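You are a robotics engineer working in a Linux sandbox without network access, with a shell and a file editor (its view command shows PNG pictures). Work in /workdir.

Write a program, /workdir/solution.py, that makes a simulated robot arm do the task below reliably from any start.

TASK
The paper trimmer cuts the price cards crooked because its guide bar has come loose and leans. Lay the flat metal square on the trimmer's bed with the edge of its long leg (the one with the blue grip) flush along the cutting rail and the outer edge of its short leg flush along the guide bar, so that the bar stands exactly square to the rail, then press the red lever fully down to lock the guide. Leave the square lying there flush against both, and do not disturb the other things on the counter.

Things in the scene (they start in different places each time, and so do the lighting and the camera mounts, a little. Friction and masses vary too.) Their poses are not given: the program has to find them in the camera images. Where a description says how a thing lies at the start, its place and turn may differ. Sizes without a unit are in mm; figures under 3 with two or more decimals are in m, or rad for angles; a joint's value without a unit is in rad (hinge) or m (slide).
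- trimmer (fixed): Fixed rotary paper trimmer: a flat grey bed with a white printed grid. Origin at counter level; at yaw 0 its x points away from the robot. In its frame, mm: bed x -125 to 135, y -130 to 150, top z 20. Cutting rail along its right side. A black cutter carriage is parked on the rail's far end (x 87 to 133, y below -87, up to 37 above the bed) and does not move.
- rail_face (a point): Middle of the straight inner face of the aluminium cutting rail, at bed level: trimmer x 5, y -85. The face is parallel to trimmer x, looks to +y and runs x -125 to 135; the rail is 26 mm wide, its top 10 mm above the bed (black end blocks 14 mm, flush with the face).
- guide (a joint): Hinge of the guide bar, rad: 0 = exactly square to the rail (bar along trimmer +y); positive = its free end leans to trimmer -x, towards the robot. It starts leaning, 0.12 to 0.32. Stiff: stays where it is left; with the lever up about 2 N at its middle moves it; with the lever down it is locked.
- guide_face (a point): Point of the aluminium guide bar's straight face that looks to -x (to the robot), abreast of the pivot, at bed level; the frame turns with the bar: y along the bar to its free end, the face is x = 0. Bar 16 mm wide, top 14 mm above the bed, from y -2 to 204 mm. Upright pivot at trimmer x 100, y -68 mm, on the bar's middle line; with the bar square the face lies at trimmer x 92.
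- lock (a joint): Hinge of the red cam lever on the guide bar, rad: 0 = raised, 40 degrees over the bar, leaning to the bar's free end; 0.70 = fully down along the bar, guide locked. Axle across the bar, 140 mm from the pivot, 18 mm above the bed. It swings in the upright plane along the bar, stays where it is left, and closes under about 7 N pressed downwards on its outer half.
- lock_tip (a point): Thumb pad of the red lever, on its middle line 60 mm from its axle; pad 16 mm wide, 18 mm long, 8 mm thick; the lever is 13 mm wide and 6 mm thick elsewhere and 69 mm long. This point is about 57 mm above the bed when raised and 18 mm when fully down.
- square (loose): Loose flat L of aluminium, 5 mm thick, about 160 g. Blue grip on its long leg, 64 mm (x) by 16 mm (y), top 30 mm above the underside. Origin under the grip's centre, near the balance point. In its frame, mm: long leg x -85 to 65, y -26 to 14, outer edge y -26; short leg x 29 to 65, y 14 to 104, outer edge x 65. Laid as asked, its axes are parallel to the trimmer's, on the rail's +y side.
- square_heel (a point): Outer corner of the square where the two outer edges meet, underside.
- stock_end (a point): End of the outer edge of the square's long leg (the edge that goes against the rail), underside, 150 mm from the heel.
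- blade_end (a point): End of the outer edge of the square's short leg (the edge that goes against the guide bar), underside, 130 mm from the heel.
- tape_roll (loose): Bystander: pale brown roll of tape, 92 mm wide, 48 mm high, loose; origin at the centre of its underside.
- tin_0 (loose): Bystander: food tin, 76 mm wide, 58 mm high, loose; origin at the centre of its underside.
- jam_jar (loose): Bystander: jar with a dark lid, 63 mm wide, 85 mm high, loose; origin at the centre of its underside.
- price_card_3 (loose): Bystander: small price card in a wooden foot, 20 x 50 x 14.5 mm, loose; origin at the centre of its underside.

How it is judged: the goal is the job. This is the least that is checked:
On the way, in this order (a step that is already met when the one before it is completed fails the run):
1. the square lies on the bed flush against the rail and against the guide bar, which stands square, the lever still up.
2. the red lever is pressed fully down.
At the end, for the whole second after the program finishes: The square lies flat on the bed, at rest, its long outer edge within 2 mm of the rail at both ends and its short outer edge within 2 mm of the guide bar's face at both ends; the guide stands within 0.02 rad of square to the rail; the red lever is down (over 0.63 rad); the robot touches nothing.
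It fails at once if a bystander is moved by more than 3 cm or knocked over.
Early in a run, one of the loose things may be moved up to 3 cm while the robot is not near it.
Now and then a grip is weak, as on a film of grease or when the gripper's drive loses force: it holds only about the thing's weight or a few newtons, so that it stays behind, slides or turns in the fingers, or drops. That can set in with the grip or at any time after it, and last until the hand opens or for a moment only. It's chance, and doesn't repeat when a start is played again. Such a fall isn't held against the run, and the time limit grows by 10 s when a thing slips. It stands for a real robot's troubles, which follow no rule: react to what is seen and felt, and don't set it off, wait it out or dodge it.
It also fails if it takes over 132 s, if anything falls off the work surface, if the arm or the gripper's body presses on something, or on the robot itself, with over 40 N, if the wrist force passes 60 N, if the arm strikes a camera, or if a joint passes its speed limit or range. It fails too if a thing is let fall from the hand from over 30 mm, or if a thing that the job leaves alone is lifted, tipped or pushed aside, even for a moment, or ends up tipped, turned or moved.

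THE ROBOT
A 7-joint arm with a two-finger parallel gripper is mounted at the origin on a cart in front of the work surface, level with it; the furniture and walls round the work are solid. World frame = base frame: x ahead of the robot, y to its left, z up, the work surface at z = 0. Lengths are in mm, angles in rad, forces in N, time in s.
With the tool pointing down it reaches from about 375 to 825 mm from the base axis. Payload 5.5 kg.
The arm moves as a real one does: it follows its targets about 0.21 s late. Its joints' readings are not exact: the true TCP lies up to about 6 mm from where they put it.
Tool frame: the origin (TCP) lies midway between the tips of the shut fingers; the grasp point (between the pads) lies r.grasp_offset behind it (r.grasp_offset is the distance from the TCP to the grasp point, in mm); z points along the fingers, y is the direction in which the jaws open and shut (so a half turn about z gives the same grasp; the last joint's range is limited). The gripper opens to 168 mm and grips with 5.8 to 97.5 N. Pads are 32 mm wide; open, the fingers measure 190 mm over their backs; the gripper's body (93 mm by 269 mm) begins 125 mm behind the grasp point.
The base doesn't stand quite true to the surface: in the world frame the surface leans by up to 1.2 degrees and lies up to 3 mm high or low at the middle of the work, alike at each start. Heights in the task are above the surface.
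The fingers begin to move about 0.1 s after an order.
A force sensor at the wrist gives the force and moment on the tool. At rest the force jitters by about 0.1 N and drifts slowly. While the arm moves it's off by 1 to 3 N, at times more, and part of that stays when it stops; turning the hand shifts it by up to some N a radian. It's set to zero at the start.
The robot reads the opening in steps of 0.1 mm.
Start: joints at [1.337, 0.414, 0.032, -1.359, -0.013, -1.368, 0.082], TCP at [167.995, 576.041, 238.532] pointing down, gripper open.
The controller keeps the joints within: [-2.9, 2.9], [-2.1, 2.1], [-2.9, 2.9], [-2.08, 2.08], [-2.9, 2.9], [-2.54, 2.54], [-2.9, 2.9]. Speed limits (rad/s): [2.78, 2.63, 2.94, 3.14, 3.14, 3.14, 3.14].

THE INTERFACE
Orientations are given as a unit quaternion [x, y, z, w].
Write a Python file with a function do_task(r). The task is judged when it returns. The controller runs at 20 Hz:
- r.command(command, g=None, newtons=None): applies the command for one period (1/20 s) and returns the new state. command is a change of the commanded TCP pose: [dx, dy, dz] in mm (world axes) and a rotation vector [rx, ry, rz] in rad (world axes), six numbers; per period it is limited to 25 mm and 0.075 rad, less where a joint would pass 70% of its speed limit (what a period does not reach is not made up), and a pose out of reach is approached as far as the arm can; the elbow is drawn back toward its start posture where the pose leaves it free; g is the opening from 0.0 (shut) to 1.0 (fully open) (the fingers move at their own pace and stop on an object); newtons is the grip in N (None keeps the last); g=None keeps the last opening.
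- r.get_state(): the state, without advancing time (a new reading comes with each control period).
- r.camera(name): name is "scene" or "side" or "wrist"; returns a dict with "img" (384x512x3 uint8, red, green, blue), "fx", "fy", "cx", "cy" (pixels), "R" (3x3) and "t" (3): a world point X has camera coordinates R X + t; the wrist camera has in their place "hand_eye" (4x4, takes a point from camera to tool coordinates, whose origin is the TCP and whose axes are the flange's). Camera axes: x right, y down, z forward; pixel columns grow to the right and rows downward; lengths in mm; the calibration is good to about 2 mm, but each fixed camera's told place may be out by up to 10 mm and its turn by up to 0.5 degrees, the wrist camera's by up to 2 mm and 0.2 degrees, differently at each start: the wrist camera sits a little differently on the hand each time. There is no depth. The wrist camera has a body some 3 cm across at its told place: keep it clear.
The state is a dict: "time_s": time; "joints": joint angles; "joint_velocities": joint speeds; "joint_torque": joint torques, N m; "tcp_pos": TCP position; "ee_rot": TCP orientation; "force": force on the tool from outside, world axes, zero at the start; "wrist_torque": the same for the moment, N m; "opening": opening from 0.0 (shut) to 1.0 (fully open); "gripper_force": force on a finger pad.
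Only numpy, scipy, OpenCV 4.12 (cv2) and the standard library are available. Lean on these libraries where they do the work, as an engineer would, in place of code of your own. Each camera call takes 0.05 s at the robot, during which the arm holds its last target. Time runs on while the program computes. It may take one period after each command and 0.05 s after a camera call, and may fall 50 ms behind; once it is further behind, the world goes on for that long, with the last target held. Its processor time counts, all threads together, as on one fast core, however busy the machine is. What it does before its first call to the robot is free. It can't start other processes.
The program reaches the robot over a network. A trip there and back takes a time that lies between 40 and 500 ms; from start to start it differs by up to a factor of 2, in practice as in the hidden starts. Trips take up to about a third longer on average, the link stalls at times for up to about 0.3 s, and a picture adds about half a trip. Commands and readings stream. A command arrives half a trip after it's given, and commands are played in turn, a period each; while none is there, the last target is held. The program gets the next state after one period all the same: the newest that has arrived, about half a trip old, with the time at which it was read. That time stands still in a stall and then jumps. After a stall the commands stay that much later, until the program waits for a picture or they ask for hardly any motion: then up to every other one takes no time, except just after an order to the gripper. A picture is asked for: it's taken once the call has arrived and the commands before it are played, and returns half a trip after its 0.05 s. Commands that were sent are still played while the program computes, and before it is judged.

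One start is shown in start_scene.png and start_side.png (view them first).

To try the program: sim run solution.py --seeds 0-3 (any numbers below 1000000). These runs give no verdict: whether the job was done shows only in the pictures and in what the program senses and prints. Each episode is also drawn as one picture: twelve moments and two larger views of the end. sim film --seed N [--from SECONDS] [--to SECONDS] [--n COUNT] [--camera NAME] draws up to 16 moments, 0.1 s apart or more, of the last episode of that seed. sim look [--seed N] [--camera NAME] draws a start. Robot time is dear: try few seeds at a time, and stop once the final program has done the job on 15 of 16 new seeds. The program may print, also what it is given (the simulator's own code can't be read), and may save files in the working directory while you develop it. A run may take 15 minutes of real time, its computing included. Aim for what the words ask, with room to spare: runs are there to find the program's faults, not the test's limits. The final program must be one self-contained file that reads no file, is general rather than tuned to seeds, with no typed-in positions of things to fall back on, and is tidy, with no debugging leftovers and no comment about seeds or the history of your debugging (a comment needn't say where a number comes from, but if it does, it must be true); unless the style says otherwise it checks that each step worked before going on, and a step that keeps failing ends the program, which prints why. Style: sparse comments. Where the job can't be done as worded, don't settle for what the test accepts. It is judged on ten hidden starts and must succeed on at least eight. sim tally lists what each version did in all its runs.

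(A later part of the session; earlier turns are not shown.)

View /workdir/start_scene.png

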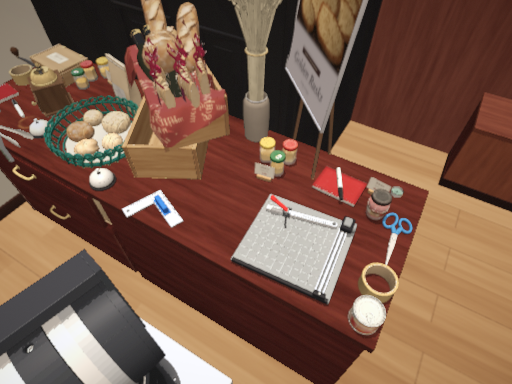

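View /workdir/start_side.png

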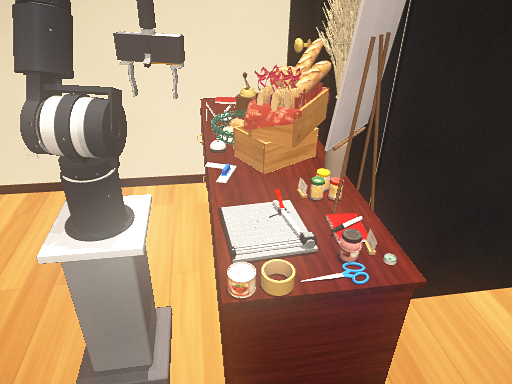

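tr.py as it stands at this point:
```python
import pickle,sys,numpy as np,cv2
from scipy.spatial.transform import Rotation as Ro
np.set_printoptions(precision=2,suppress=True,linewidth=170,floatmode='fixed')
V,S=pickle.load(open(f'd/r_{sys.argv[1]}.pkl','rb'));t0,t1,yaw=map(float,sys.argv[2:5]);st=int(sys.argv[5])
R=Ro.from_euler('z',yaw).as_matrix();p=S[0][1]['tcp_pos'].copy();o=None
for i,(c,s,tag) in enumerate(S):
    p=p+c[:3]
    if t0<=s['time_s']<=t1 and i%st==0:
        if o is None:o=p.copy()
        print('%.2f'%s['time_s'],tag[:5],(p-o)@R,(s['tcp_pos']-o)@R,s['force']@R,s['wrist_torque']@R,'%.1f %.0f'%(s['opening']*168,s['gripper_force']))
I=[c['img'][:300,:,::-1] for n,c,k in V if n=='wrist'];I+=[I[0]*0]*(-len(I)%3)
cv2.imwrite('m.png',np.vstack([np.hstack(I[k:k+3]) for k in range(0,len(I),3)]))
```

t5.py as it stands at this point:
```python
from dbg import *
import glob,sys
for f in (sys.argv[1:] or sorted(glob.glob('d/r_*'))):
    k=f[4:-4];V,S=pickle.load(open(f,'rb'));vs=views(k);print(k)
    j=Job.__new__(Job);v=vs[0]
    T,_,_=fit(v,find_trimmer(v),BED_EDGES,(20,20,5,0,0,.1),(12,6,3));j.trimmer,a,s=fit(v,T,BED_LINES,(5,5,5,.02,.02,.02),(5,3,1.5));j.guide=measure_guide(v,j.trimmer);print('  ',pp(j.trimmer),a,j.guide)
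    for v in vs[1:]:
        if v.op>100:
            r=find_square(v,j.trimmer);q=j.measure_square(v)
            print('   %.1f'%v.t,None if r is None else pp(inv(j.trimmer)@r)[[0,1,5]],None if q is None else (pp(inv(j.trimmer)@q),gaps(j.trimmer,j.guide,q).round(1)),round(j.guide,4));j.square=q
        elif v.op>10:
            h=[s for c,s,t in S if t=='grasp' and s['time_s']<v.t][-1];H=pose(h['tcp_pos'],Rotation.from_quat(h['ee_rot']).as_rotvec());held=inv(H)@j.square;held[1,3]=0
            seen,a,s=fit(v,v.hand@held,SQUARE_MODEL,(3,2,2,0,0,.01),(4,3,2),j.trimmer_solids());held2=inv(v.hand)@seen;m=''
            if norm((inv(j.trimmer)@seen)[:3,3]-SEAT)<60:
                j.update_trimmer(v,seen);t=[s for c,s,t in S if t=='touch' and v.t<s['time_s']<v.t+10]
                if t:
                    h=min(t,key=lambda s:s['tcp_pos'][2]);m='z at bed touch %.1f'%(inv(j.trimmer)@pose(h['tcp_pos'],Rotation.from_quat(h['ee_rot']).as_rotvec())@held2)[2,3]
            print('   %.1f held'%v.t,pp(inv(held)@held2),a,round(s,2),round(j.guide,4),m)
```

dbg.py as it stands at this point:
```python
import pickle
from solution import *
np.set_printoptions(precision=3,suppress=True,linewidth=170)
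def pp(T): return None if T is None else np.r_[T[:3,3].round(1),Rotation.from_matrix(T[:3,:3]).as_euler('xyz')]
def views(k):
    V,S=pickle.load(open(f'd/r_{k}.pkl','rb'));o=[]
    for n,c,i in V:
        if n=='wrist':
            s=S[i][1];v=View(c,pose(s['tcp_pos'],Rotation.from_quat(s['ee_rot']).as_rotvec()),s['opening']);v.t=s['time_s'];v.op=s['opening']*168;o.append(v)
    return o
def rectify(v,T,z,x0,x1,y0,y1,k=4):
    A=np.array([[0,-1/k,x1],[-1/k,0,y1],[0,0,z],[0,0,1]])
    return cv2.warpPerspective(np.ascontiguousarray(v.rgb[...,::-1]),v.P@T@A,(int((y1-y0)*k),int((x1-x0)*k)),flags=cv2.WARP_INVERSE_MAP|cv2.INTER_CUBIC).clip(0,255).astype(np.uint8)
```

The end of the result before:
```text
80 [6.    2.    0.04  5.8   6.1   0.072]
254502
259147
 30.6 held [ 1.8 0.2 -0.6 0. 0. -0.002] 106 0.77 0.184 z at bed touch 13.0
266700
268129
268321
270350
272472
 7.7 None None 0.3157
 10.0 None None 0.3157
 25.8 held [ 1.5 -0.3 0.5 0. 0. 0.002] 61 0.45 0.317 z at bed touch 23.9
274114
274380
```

```bash
cd /workdir; cat > drop.txt <<'E'

_init=Job.__init__
def _i(s,r): _init(s,r);r.job=s
Job.__init__=_i
_cmd=Rec.command
def _c(s,c,g=None,n=None):
    j=s.job;k=getattr(s,'k',None)
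    if k is None and j.held is not None and s.tag=='carry_to' and (inv(j.trimmer)@j.arm.target@j.held)[1,3]<DROP_Y: s.k=k=0;print('   DROP')
    if k is not None:
        s.k+=1
        if k==0:g=.25
        if k==7:g=0.
    return _cmd(s,c,g,n)
Rec.command=_c
E
(cat solution.py rec.txt drop.txt; echo DROP_Y=172) > dev.py; sim run dev.py --seeds 103-104 | sed 's/  */ /g'
```

```text
seed 103: ran (65.83 s, 0.69 s of it while the program computed)
 peaks (forces smoothed over 0.04 s; joint_speed as a share of its limit): {'wrist_N': 19.68, 'joint_speed': 0.29}
 printed:
 5.0 s trimmer found, guide at 0.292 rad
 0.0-5.2 survey [ 532.2 -136.3 -0.4 -0.009 0.001 0.173]
 5.2-8.5 locate_square [436.8 223.9 -5.2 -0.005 0.008 1.125] [-31.9 371.3 -1.3 0. 0. 0.952]
 8.5-12.5 grasp [-11.7 0. 13. 3.141 -0.071 0. ] 16.0 -1.99
 14.6-14.6 check_held [-12.1 1.8 12.9 3.141 -0.071 0. ]
 DROP
 17.3 s the square was lost or bumped on the way; trying again
 20.8-23.2 locate_square [460.8 23.9 14.9 -0.171 0.01 0.309] [-42.7 169.9 16.9 -0.162 0.008 0.136]
 23.2-27.1 grasp [-11.7 1.8 12.5 3.142 0.039 -0. ] 16.0 -1.96
 29.0-29.0 check_held [-12.8 1.7 13. 3.142 0.039 0. ]
 33.2-33.2 check_held [-12.6 1.6 13.1 3.142 0.039 0.001]
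 33.2-33.3 update_trimmer True [ 533.4 -134.5 -1.4 -0.01 0.001 0.175] 0.2922
 36.2-40.6 touch True
 40.6-44.6 touch True
 30.9-44.9 slide_home [ 26.3 -58.2 22.8 0.001 -0.001 -0. ] [-5.01 4.908 -0.677]
 48.9-48.9 update_trimmer True [ 532.7 -134.3 -1.3 -0.009 0.001 0.174] 0.0
 46.5-49.0 locate_square [ 569.3 -187.3 19.2 -0.009 0.001 0.175] [ 26.8 -58.8 20. 0. 0. 0. ]
 48.9 s gaps to the rail [0.2 0.2], to the bar [0.2 0.2] mm, guide 0.000 rad
 64.0-64.0 update_trimmer True [ 532.1 -136.9 -1.8 -0.009 0.001 0.171] -0.0003
 64.0 s lever -0.03 rad above the bar
 64.0 s gaps to the rail [0.4 0.2], to the bar [0.3 0.2] mm, guide -0.000 rad
 64.0 s done
 rec 272640 min j4 -2.0001498250074734
seed 104: ran (71.78 s, 0.45 s of it while the program computed)
 peaks (forces smoothed over 0.04 s; joint_speed as a share of its limit): {'wrist_N': 20.86, 'joint_speed': 0.24}
 printed:
 4.3 s trimmer found, guide at 0.198 rad
 0.0-4.4 survey [501.8 -30.6 0.8 -0.006 -0.005 -0.193]
 4.4-7.2 locate_square [449.9 226.3 -3.9 -0.008 0.003 0.888] [-100.3 242.2 -2.5 0. 0. 1.082]
 7.2-11.0 grasp [-11.7 0. 12.9 3.142 -0.061 -0. ] 16.0 -1.95
 13.0-13.0 check_held [-11.1 0.5 13.7 3.142 -0.061 0.001]
 DROP
 15.1 s the square was lost or bumped on the way; trying again
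 18.4-20.6 locate_square [490.8 147.4 14. -0.148 0.03 0.19 ] [-44.9 172.5 14.6 -0.14 0.033 0.383]
 20.6-24.4 grasp [-11.4 0.5 14.2 -3.141 -0.162 -0.003] 16.0 -1.99
 26.2-26.2 check_held [-11.5 0.5 15.4 -3.141 -0.162 -0.002]
 28.2 s laying the square on the bed to grip it more upright
 34.4-34.4 update_trimmer True [498.7 -28.2 -0.7 -0.007 -0.005 -0.192] 0.199
 32.3-34.5 locate_square [487.3 -74.7 19.6 -0.007 -0.005 -0.192] [ -2.2 -48. 20. 0. 0. 0. ]
 34.5-38.3 grasp [-11.6 0.5 12.7 3.142 -0.052 0. ] 16.0 -1.94
 39.8-39.8 check_held [-11. 0.4 15.1 3.142 -0.052 0. ]
 39.8-39.8 update_trimmer True [497.3 -29. -2.9 -0.007 -0.005 -0.192] 0.1976
 42.0-46.7 touch True
 46.7-51.2 touch True
 38.3-51.5 slide_home [ 28.6 -58.3 23.5 0.002 -0.002 -0.001] [-8.987 6.561 -0.516]
 54.9-54.9 update_trimmer True [497.8 -28.3 -1.6 -0.007 -0.005 -0.193] -0.0003
 52.9-54.9 locate_square [512.8 -90.9 18.9 -0.007 -0.005 -0.192] [ 26.9 -58.7 20. -0. 0. 0.001]
 54.9 s gaps to the rail [0.2 0.3], to the bar [0.1 0.2] mm, guide -0.000 rad
 70.1-70.1 update_trimmer True [496.9 -29.4 -1.6 -0.007 -0.005 -0.192] 0.0119
 70.1 s lever -0.04 rad above the bar
 70.1 s gaps to the rail [0.4 0.7], to the bar [ 0.8 -0.5] mm, guide 0.012 rad
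 70.1 s done
 rec 253574 min j4 -1.995738722848045
seed 103 drawn, picture: /workdir/pics/film_16_103.png
seed 104 drawn, picture: /workdir/pics/film_16_104.png
2 run
```

```bash
cd /workdir; python3 tr.py 253574 56.5 68.5 -.192 3 | cut -c1-110; python3 t5.py d/r_253574.pkl | tail -2
```

View /workdir/pics/film_16_104.png

```text
56.51 press [0.00 0.00 0.00] [-40.60 -27.72   7.25] [ 0.16 -0.42  0.26] [-0.27  0.62 -0.01] 0.5 0
56.62 press [  0.07  -0.09 -12.75] [-24.60 -15.85   6.44] [ 0.42 -0.77  0.29] [-0.30  0.64 -0.00] 0.5 0
56.70 press [  0.12  -0.17 -23.94] [-16.30  -9.72   5.86] [-0.11 -0.92  0.58] [-0.31  0.66  0.01] 0.5 0
56.96 press [  0.14  -0.18 -26.48] [-2.01 -0.81  5.41] [-1.30 -0.28  0.17] [-0.37  0.76  0.00] 0.5 0
57.11 press [  0.14  -0.18 -26.48] [2.48 0.85 3.82] [-0.32 -0.52  1.57] [-0.35  0.69 -0.00] 0.5 0
57.27 press [  0.14  -0.18 -26.48] [ 1.78  0.88 -9.10] [-1.65 -0.52 -0.10] [-0.40  0.78 -0.01] 0.5 0
57.40 press [  0.14  -0.18 -26.48] [ -0.02   0.12 -19.93] [-1.18 -1.25 -0.24] [-0.40  0.81 -0.01] 0.5 0
57.46 press [  0.14  -0.18 -26.48] [ -0.29  -0.09 -23.04] [-0.33 -1.96 -0.57] [-0.41  0.81  0.00] 0.5 0
57.67 press [  0.14  -0.18 -26.48] [  0.49   0.06 -25.27] [-0.41 -0.98  0.09] [-0.39  0.77 -0.01] 0.5 0
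57.88 press [  0.14  -0.18 -26.48] [  0.64   0.32 -25.26] [-0.67 -1.12 -0.27] [-0.38  0.76 -0.00] 0.5 0
57.99 press [  0.14  -0.18 -26.48] [  0.52   0.35 -25.56] [-0.64 -1.26 -0.19] [-0.39  0.77 -0.00] 0.5 0
58.16 press [  0.14  -0.18 -26.48] [  0.27   0.45 -26.09] [-0.66 -1.06 -0.49] [-0.38  0.77 -0.00] 0.5 0
58.32 press [  0.14  -0.19 -27.37] [  0.17   0.03 -26.27] [-0.37 -1.08 -0.40] [-0.39  0.75  0.00] 0.5 0
58.44 press [  0.16  -0.21 -30.03] [  0.04  -0.27 -26.26] [-0.37 -0.98 -0.20] [-0.40  0.76 -0.01] 0.5 0
58.53 press [  0.17  -0.23 -32.70] [ -0.10  -0.13 -26.29] [-0.76 -0.67 -0.20] [-0.38  0.77 -0.00] 0.5 0
58.77 press [  0.18  -0.24 -34.48] [ -0.34  -0.03 -26.43] [-0.66 -0.99 -0.26] [-0.36  0.76  0.00] 0.5 0
58.92 press [  0.19   1.35 -36.00] [ -0.37   0.08 -27.25] [-0.46 -0.80 -0.13] [-0.37  0.78 -0.00] 0.5 0
59.04 press [  0.20   2.90 -37.56] [  0.65   0.34 -28.30] [-0.52  0.15 -0.34] [-0.39  0.77 -0.00] 0.5 0
59.20 press [  0.21   4.38 -39.17] [  1.15   0.38 -30.66] [-1.40 -0.19  0.28] [-0.38  0.75 -0.00] 0.5 0
59.35 press [  0.22   5.82 -40.82] [  0.46  -0.04 -33.52] [-0.87 -0.58  0.13] [-0.39  0.79  0.02] 0.5 0
59.52 press [  0.23   7.19 -42.51] [  1.05  -0.21 -35.47] [-1.36 -0.80  1.07] [-0.32  0.76  0.02] 0.5 1
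59.62 press [  0.24   8.51 -44.24] [  1.06   0.59 -36.51] [-1.23 -1.38  1.46] [-0.31  0.73  0.01] 0.5 1
59.81 press [  0.25   9.77 -46.01] [  0.63   3.50 -38.36] [-0.88 -2.03  0.66] [-0.74  0.62 -0.17] 0.5 1
59.97 press [  0.26  10.97 -47.81] [  0.30   5.80 -40.08] [-0.31 -2.13  0.63] [-0.71  0.60 -0.15] 0.5 1
60.08 press [  0.28  12.11 -49.65] [  0.23   6.85 -40.98] [-0.65 -2.36  0.91] [-0.73  0.66 -0.15] 0.5 1
60.17 press [  0.29  13.19 -51.51] [  0.22   7.68 -41.75] [-0.89 -2.05  0.18] [-0.73  0.69 -0.15] 0.5 1
60.42 press [  0.30  14.20 -53.40] [  0.15  10.10 -44.53] [-0.01 -2.59  0.20] [-0.74  0.69 -0.15] 0.5 1
60.57 press [  0.31  15.15 -55.32] [  0.15  11.51 -46.30] [-0.66 -2.00  0.70] [-0.61  0.68 -0.09] 0.5 0
60.73 press [  0.32  16.03 -57.27] [  0.14  12.81 -48.21] [-0.72 -1.48  0.38] [-0.61  0.68 -0.10] 0.5 0
60.87 press [  0.33  16.85 -59.23] [  0.15  13.82 -49.96] [-0.40 -1.79  0.63] [-0.62  0.69 -0.11] 0.5 1
61.02 press [  0.34  17.60 -61.22] [  0.16  14.76 -51.84] [-1.55 -1.99  1.06] [-0.60  0.73 -0.10] 0.5 1
61.17 press [  0.36  18.29 -63.22] [  0.28  15.26 -53.66] [-1.60 -0.72  1.80] [-0.24  0.81  0.06] 0.5 1
61.30 press [  0.36  18.59 -64.18] [  0.32  15.91 -55.35] [-1.50 -0.63  1.37] [-0.17  0.85  0.08] 0.5 1
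61.47 press [  0.37  18.84 -65.03] [  0.44  16.53 -57.46] [-1.43 -0.42  2.53] [-0.02  0.88  0.15] 0.5 1
61.58 press [  0.37  19.08 -65.88] [  0.56  16.84 -58.94] [-1.81  0.20  2.34] [0.01 0.81 0.15] 0.5 1
61.77 press [  0.37  19.32 -66.74] [  0.74  17.19 -61.29] [-1.28  0.18  2.99] [0.17 0.76 0.17] 0.5 1
61.89 press [  0.38  19.53 -67.60] [  0.80  17.36 -62.72] [-1.78  0.71  2.93] [0.28 0.71 0.21] 0.5 1
62.03 press [  0.38  19.74 -68.46] [  0.90  17.50 -63.73] [-1.30  1.46  3.98] [0.33 0.68 0.22] 0.5 2
62.15 press [  0.39  19.93 -69.32] [  0.85  17.93 -64.46] [-0.82 -1.26  2.91] [-0.39  0.53 -0.04] 0.5 2
62.35 press [  0.39  19.97 -69.49] [  0.57  18.58 -65.87] [-0.50 -4.21  2.65] [-0.94  0.58 -0.22] 0.5 2
62.50 press [  0.39  20.02 -69.74] [  0.58  19.00 -66.76] [ 0.01 -4.32  2.80] [-1.15  0.50 -0.32] 0.5 2
62.67 press [  0.39  20.08 -69.98] [  0.45  19.65 -67.73] [-0.02 -4.71  2.81] [-1.27  0.35 -0.37] 0.5 2
62.81 press [  0.39  20.13 -70.23] [  0.50  20.03 -68.43] [-0.24 -5.00  3.07] [-1.33  0.40 -0.38] 0.5 2
62.97 press [  0.40  20.18 -70.48] [  0.44  20.22 -68.88] [-0.40 -4.90  2.49] [-1.20  0.52 -0.31] 0.5 2
63.07 press [  0.40  20.22 -70.73] [  0.47  20.28 -69.02] [-0.68 -5.23  2.83] [-1.30  0.53 -0.35] 0.5 2
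63.22 press [  0.40  20.27 -70.98] [  0.44  20.37 -69.26] [-1.22 -4.92  2.44] [-1.23  0.68 -0.31] 0.5 2
63.34 press [  0.40  20.32 -71.23] [  0.54  20.40 -69.50] [ 0.11 -4.30  2.26] [-1.13  0.38 -0.31] 0.5 1
63.52 press [  0.40  20.37 -71.48] [  0.52  20.45 -69.78] [-1.48 -4.48  2.31] [-1.15  0.68 -0.27] 0.5 2
63.71 press [  0.40  20.41 -71.73] [  0.40  20.51 -70.09] [-0.43 -4.53  2.52] [-1.18  0.45 -0.33] 0.5 2
63.85 press [  0.40  20.45 -71.98] [  0.58  20.55 -70.34] [-0.18 -4.15  3.32] [-1.07  0.38 -0.30] 0.5 2
64.03 press [  0.41  20.50 -72.23] [  0.39  20.58 -70.74] [-0.88 -3.82  4.00] [-0.98  0.58 -0.24] 0.5 2
64.15 press [  0.41  20.54 -72.48] [  0.52  20.60 -70.89] [ 0.07 -3.24  2.69] [-0.99  0.45 -0.26] 0.5 2
64.33 press [  0.41  20.58 -72.73] [  0.50  20.66 -71.21] [-0.21 -3.67  2.60] [-1.02  0.61 -0.25] 0.5 2
64.45 press [  0.41  20.62 -72.98] [  0.43  20.79 -71.53] [ 0.66 -3.64  2.33] [-1.17  0.40 -0.34] 0.5 2
64.62 press [  0.41  20.62 -73.13] [  0.51  20.81 -71.74] [ 0.01 -4.01  3.12] [-1.19  0.38 -0.34] 0.5 2
64.75 press [  0.41  20.62 -73.37] [  0.43  20.83 -71.96] [-0.82 -3.51  2.57] [-1.13  0.70 -0.28] 0.5 2
64.92 press [  0.41  20.61 -73.61] [  0.49  20.80 -72.24] [-0.29 -3.26  2.49] [-0.97  0.49 -0.26] 0.5 2
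65.05 press [  0.41  20.61 -73.84] [  0.52  20.81 -72.38] [-0.57 -3.34  2.90] [-0.94  0.49 -0.24] 0.5 2
65.22 press [  0.41  20.61 -74.08] [  0.41  20.80 -72.64] [-0.78 -2.95  2.59] [-0.88  0.55 -0.22] 0.5 2
65.35 press [  0.42  20.61 -74.31] [  0.40  20.97 -72.87] [-0.32 -4.18  2.53] [-1.28  0.46 -0.35] 0.5 2
65.50 press [  0.42  20.61 -74.55] [  0.55  21.01 -73.01] [-0.02 -4.99  3.12] [-1.36  0.34 -0.41] 0.5 2
65.67 press [  0.42  20.61 -74.79] [  0.62  21.03 -73.16] [-0.53 -5.80  4.75] [-1.47  0.37 -0.45] 0.5 3
65.73 press [  0.42  20.60 -75.02] [  0.65  21.03 -73.22] [-1.23 -5.79  5.61] [-1.51  0.37 -0.46] 0.5 3
65.97 press [  0.42  20.60 -75.26] [  0.72  21.02 -73.45] [-1.84 -6.23  8.95] [-1.38  0.31 -0.42] 0.5 5
66.08 press [  0.42  20.60 -75.49] [  0.76  21.02 -73.51] [-2.45 -6.02  9.54] [-1.39  0.33 -0.42] 0.5 5
66.26 press [  0.42  20.60 -75.73] [  0.83  21.04 -73.63] [-3.21 -6.62 11.44] [-1.35  0.37 -0.40] 0.5 6
66.42 press [  0.41  20.61 -73.69] [  0.89  21.15 -73.85] [-3.98 -9.05 15.20] [-1.81  0.32 -0.55] 0.5 8
66.53 press [  0.40  20.63 -72.05] [  0.95  21.15 -73.93] [-4.89 -8.83 16.71] [-1.73  0.38 -0.52] 0.5 9
66.71 press [  0.39  20.64 -69.56] [  1.70  21.17 -73.87] [  0.36 -11.02  14.02] [-2.49 -0.71 -0.98] 0.5 8
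66.88 press [  0.38  20.65 -67.93] [  1.76  21.16 -73.94] [  0.14 -10.97  15.07] [-2.41 -0.76 -0.95] 0.5 8
67.01 press [  0.37  20.67 -65.00] [  1.76  21.16 -73.94] [  0.27 -10.94  15.15] [-2.42 -0.75 -0.96] 0.5 8
67.16 press [  0.30  20.77 -51.56] [  1.39  21.60 -73.87] [  3.89 -15.41  12.78] [-3.60 -1.58 -1.50] 0.5 7
67.33 press [  0.20  20.90 -31.91] [ -0.59  22.53 -73.56] [ -2.38 -12.23  11.12] [-3.04  0.28 -0.99] 0.5 6
67.39 press [  0.10  21.03 -13.56] [ -1.32  22.59 -73.32] [ 0.16 -9.99  5.83] [-2.41 -0.31 -0.86] 0.5 4
67.58 press [ 0.05 21.10 -3.52] [ -3.56  23.50 -71.55] [-1.14 -0.14 -1.51] [-0.37  0.83  0.01] 0.5 0
67.76  [-0.53 20.62 -2.78] [ -1.51  22.27 -57.66] [ 0.24 -2.17  0.29] [-0.40  0.76 -0.01] 0.5 0
67.92  [-8.90 13.47 -2.25] [ -0.03  21.91 -41.53] [-0.09 -0.53  1.06] [-0.39  0.79 -0.01] 0.5 0
68.07  [-26.17  -1.27  -1.18] [  0.24  21.81 -25.56] [-0.70 -1.31 -0.32] [-0.37  0.76 -0.02] 0.5 0
68.22  [-49.91 -21.54   0.30] [ 1.14 22.08 -9.14] [-0.92  0.33  0.54] [-0.36  0.73 -0.00] 0.5 0
68.32  [-76.79 -44.48   1.97] [ 0.98 22.09 -4.51] [-1.12 -0.69  0.77] [-0.33  0.73  0.02] 4.0 0
68.43  [-103.03  -66.88    3.60] [-1.12 20.81 -3.48] [-0.57  1.08  0.10] [-0.32  0.73  0.02] 26.0 0
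   54.9 [ 26.7  -57.8    0.01] (array([ 26.9  , -58.7  ,  20.   ,  -0.   ,   0.   ,   0.001]), array([0.2, 0.3, 0.1, 0.2])) -0.0003
   70.1 [ 25.7   -60.2     0.007] (array([ 26.3  , -58.4  ,  20.   ,   0.   ,   0.   ,   0.002]), array([ 0.4,  0.7,  0.8, -0.5])) 0.0119
```

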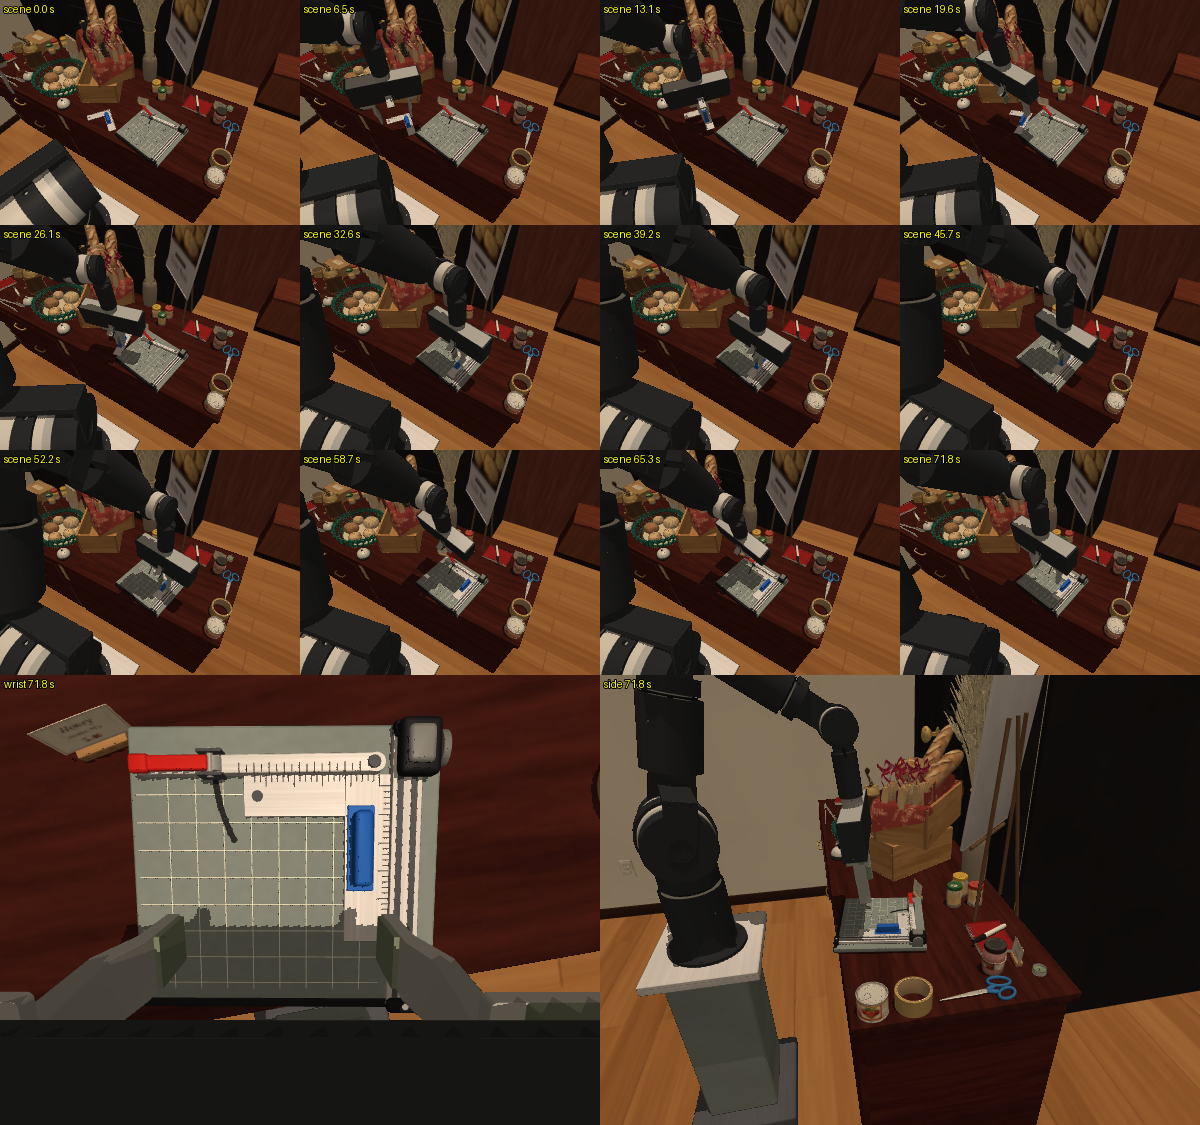

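```bash
cd /workdir; cat > t8.py <<'E'
from dbg import *
import glob,sys
for f in sys.argv[1:] or sorted(glob.glob('d/r_*')):
    V,S=pickle.load(open(f,'rb'));I=[i for i,(c,s,t) in enumerate(S) if t=='press_lever']
    if not I: continue
    I=list(range(I[0],I[-1]+20));st=[S[i][1] for i in I]
    P=np.array([s['tcp_pos'] for s in st]);k=P[:,2].argmin();R=Rotation.from_quat(st[k]['ee_rot']).as_matrix()
    vs=views(f[4:-4]);T=find_trimmer(vs[0]);T,_,_=fit(vs[0],T,BED_EDGES,(20,20,5,0,0,.1),(12,6,3));T,a,s=fit(vs[0],T,BED_LINES,(5,5,5,.02,.02,.02),(5,3,1.5))
    p=(P-P[k])@T[:3,:3];F=np.array([s['force'] for s in st])@T[:3,:3];g=np.array([s['gripper_force'] for s in st])
    k0=max(i for i in range(k) if p[i,2]>45);F-=F[k0-5:k0].mean(0)
    zs=[40,38,36,33,30,25,20,15,10,6,3,1];idx=[min(i for i in range(k0,k+1) if p[i,2]<=z) for z in zs]
    print(f,'\n  x ',p[idx,0].round(1),'\n  Fx',F[idx,0].round(1),'\n  Fz',F[idx,2].round(1));e=[i for i in range(k,len(F)) if F[i,2]>2]
    print('  out x',p[e[-8:],0].round(1),'Fx',F[e[-8:],0].round(1),'Fz',F[e[-8:],2].round())
E
python3 t8.py; sim film --seed 104 --from 58.5 --to 68.5 --n 12 --camera wrist
```

```text
d/r_253574.pkl 
  x  [-0.2  0.4 -0.1 -0.5 -0.6 -0.7 -0.6 -0.3 -0.  -0.5 -0.4 -0.4] 
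  Fx [-0.8 -0.6 -0.3 -0.1 -0.3 -0.2 -0.7 -0.8 -0.3 -0.5  0.2  0.6] 
  Fz [0.1 1.7 0.8 1.  0.2 0.7 1.6 2.2 3.9 2.9 3.5 3.2]
  out x [ 0.4  0.  -0.7 -1.6 -1.6 -2.2 -2.3 -2.3] Fx [ 4.5  5.1  0.  -1.8  1.3 -1.   0.8  0.8] Fz [13. 10.  9. 11.  8.  9.  6.  6.]
d/r_254502.pkl 
  x  [-1.3 -1.2 -0.9 -0.8 -1.1 -1.1 -1.1 -1.1 -1.1 -1.1 -1.1 -1.2] 
  Fx [-0.2 -1.4 -0.3 -0.3  0.1 -0.7 -0.4 -0.7  0.2 -0.3  0.2  0.3] 
  Fz [-0.8  1.5  1.4  1.   0.4  0.4  0.2  0.5  2.1  2.8  2.7  2.8]
  out x [ 0.   0.  -0.  -0.1 -0.2 -0.4 -1.1 -1.6] Fx [-0.2 -0.1  0.5  0.6  2.8  4.7  3.9  2.2] Fz [13. 13. 13. 13. 10.  7.  6.  4.]
d/r_259147.pkl 
  x  [-0.9 -0.6 -0.6 -0.9 -0.9 -0.9 -0.9 -0.9 -0.9 -1.  -1.  -1. ] 
  Fx [-0.4 -0.1  0.   1.   0.2  0.2  0.6 -0.2 -0.3 -0.2 -0.  -0.7] 
  Fz [ 1.3  1.3  0.5  0.1 -0.1  0.3  0.4  1.1  2.6  2.7  2.4  6.1]
  out x [ 0.   0.   0.  -0.  -0.2 -0.4 -0.8 -1.5] Fx [-3.4 -3.4 -3.4 -2.4  0.2  2.8  4.   2.4] Fz [19. 19. 19. 17. 12.  7.  4.  2.]
d/r_266700.pkl 
  x  [-1.1 -0.7 -0.8 -1.  -1.1 -1.  -1.  -1.  -0.7 -1.  -1.1 -1.1] 
  Fx [ 0.  -0.4  0.4  0.7  0.4  0.1  0.5 -0.4 -0.1  1.  -0.1 -1.4] 
  Fz [ 1.8  2.  -0.3 -0.1 -0.1  0.7  0.6  1.4  3.9  2.4  2.6  5.8]
  out x [ 0.  -0.1 -0.3 -0.5 -0.8 -1.3] Fx [-4.4 -2.7 -0.1  1.6  3.5  4.1] Fz [19. 18. 13. 11.  8.  5.]
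d/r_268129.pkl 
  x  [-2.4 -2.4 -2.4 -2.5 -2.6 -2.4 -2.4 -2.4 -2.3 -2.4 -2.3 -1.8] 
  Fx [ 0.   0.7  1.1  0.3  0.2  0.   0.3  0.3  0.6 -0.2  0.8 -2.8] 
  Fz [ 4.6  1.9  0.6  1.3  0.5  0.8  0.8  1.1  3.1  3.9  3.1 16.1]
  out x [ 0.   0.   0.  -0.3 -1.5] Fx [-0.9 -0.5 -0.1  2.4  3.8] Fz [31. 31. 26. 19.  6.]
d/r_268321.pkl 
  x  [ 1.1  0.4 -0.2 -0.6 -0.8 -1.  -1.  -0.9 -0.7 -0.6 -0.9 -0.7] 
  Fx [ 0.4  0.9  1.1  1.2  1.2  0.4  0.6 -0.4 -1.1 -0.1 -1.1 -1.2] 
  Fz [1.7 1.3 0.8 1.2 1.5 0.4 0.7 0.2 3.4 3.  3.4 5.2]
  out x [-0.1 -0.1 -0.4 -0.7 -1.1 -1.3 -1.8 -2.6] Fx [-5.  -4.6 -0.4  1.8  3.1  2.8  2.4  2.1] Fz [17. 17. 11.  8.  5.  5.  5.  3.]
d/r_270350.pkl 
  x  [ 0.2 -0.1 -0.4 -0.6 -0.7 -0.6 -0.6 -0.5 -0.5 -0.6 -0.7 -0.5] 
  Fx [-0.1  0.5  1.2  1.  -0.1  0.2  0.  -0.8 -0.5  1.   0.3 -0.3] 
  Fz [1.  2.  0.4 0.5 0.6 1.3 1.  2.1 3.  2.6 3.6 4.1]
  out x [ 0.6  0.1  0.1 -0.6 -0.9 -1.3 -1.6  0.4] Fx [-1.4 -2.9 -2.9 -1.9  0.2  1.6  1.8  0. ] Fz [8. 8. 8. 7. 4. 3. 3. 2.]
d/r_272472.pkl 
  x  [ 0.1  0.2 -0.3 -0.8 -0.6 -0.6 -0.6 -0.5 -0.2 -0.4 -0.5 -0.4] 
  Fx [ 0.1 -0.1  0.8  0.1 -0.6 -0.6 -0.7 -1.6 -0.8 -0.2  1.  -0.2] 
  Fz [2.1 2.1 0.3 1.2 0.6 0.9 0.8 1.1 3.2 3.3 2.4 5.2]
  out x [ 0.   0.   0.  -0.1 -0.4 -0.6 -2.3 -2.8] Fx [-5.8 -5.8 -5.8 -4.3 -0.3  2.6  2.9  2.7] Fz [19. 19. 19. 18. 14. 10.  3.  2.]
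d/r_272640.pkl 
  x  [-1.3 -1.3 -1.5 -1.7 -1.8 -1.7 -1.6 -1.5 -1.5 -1.6 -1.6 -1.5] 
  Fx [ 0.3  0.1  0.7  1.2  0.4 -0.9 -1.  -0.9 -1.   0.3  0.4 -0.6] 
  Fz [1.4 2.1 0.8 0.7 0.3 0.4 0.5 1.  2.6 3.1 2.7 4.2]
  out x [ 0.1  0.1 -0.1 -0.4 -1.1 -1.5 -1.7 -2.1] Fx [ 1.2  1.3 -3.5  0.3  1.   1.2  1.   1.6] Fz [15. 14. 11.  7.  5.  3.  3.  2.]
d/r_274114.pkl 
  x  [-0.2  0.3  0.1 -0.3 -0.5 -0.5 -0.4 -0.4 -0.4 -0.3 -0.6 -0.6] 
  Fx [-0.5 -0.6 -0.1  0.5 -0.1 -0.5 -0.1 -0.5 -0.2 -0.3  0.1 -0.9] 
  Fz [1.5 1.8 0.7 0.1 0.2 0.4 0.6 1.7 2.1 2.8 3.  6.8]
  out x [ 0.  -0.  -0.  -0.2 -0.5 -0.6 -0.7 -1.3] Fx [-3.6 -3.2 -3.1  0.2  2.4  3.2  4.3  2.8] Fz [18. 17. 16. 14.  9.  6.  4.  2.]
d/r_274380.pkl 
  x  [-1.  -1.  -0.7 -0.6 -0.6 -0.6 -0.6 -0.6 -0.4 -0.5 -0.5 -0.4] 
  Fx [ 0.7 -0.6 -0.4  0.   0.2  0.4  0.  -0.4 -0.2 -0.5  0.2 -1.2] 
  Fz [0.1 0.4 0.4 0.5 0.3 0.5 0.5 1.2 2.3 2.8 3.  6.2]
  out x [ 0.   0.   0.  -0.  -0.2 -0.4 -0.7  0.5] Fx [-7.4 -7.3 -7.5 -6.1 -4.  -1.3  1.   0.3] Fz [22. 22. 22. 16. 11.  6.  4.  2.]
picture: /workdir/pics/part_0_104.png
```

```bash
cd /workdir; sim tally; sim film --seed 104 --from 65.5 --to 67.7 --n 4 --camera wrist; sim film --seed 104 --from 58.5 --to 65.5 --n 4 --camera wrist
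```

View /workdir/pics/part_0_104.png

```text
version 1, p1.py: 2 runs, on seeds 0-1; peak wrist force 0 N, highest fall 0 mm, largest shift of a thing to be left alone 0 mm
version 2, p2.py: 1 runs, on seeds 1; peak wrist force 2 N, highest fall 0 mm, largest shift of a thing to be left alone 0 mm
version 3, dev.py: 1 runs, on seeds 1; peak wrist force 40 N, highest fall 0 mm, largest shift of a thing to be left alone 0 mm
version 4, dev.py: 3 runs, on seeds 13,19,79; peak wrist force 31 N, highest fall 0 mm, largest shift of a thing to be left alone 0 mm
version 5, dev.py: 3 runs, on seeds 4,19,77; peak wrist force 58 N, highest fall 2 mm, largest shift of a thing to be left alone 0 mm
version 6, dev.py: 4 runs, on seeds 77,100-102; peak wrist force 35 N, highest fall 2 mm, largest shift of a thing to be left alone 0 mm
version 7, dev.py: 2 runs, on seeds 103-104; peak wrist force 21 N, highest fall 19 mm, largest shift of a thing to be left alone 0 mm
The program as it stands hasn't run.
picture: /workdir/pics/part_1_104.png
picture: /workdir/pics/part_2_104.png
```

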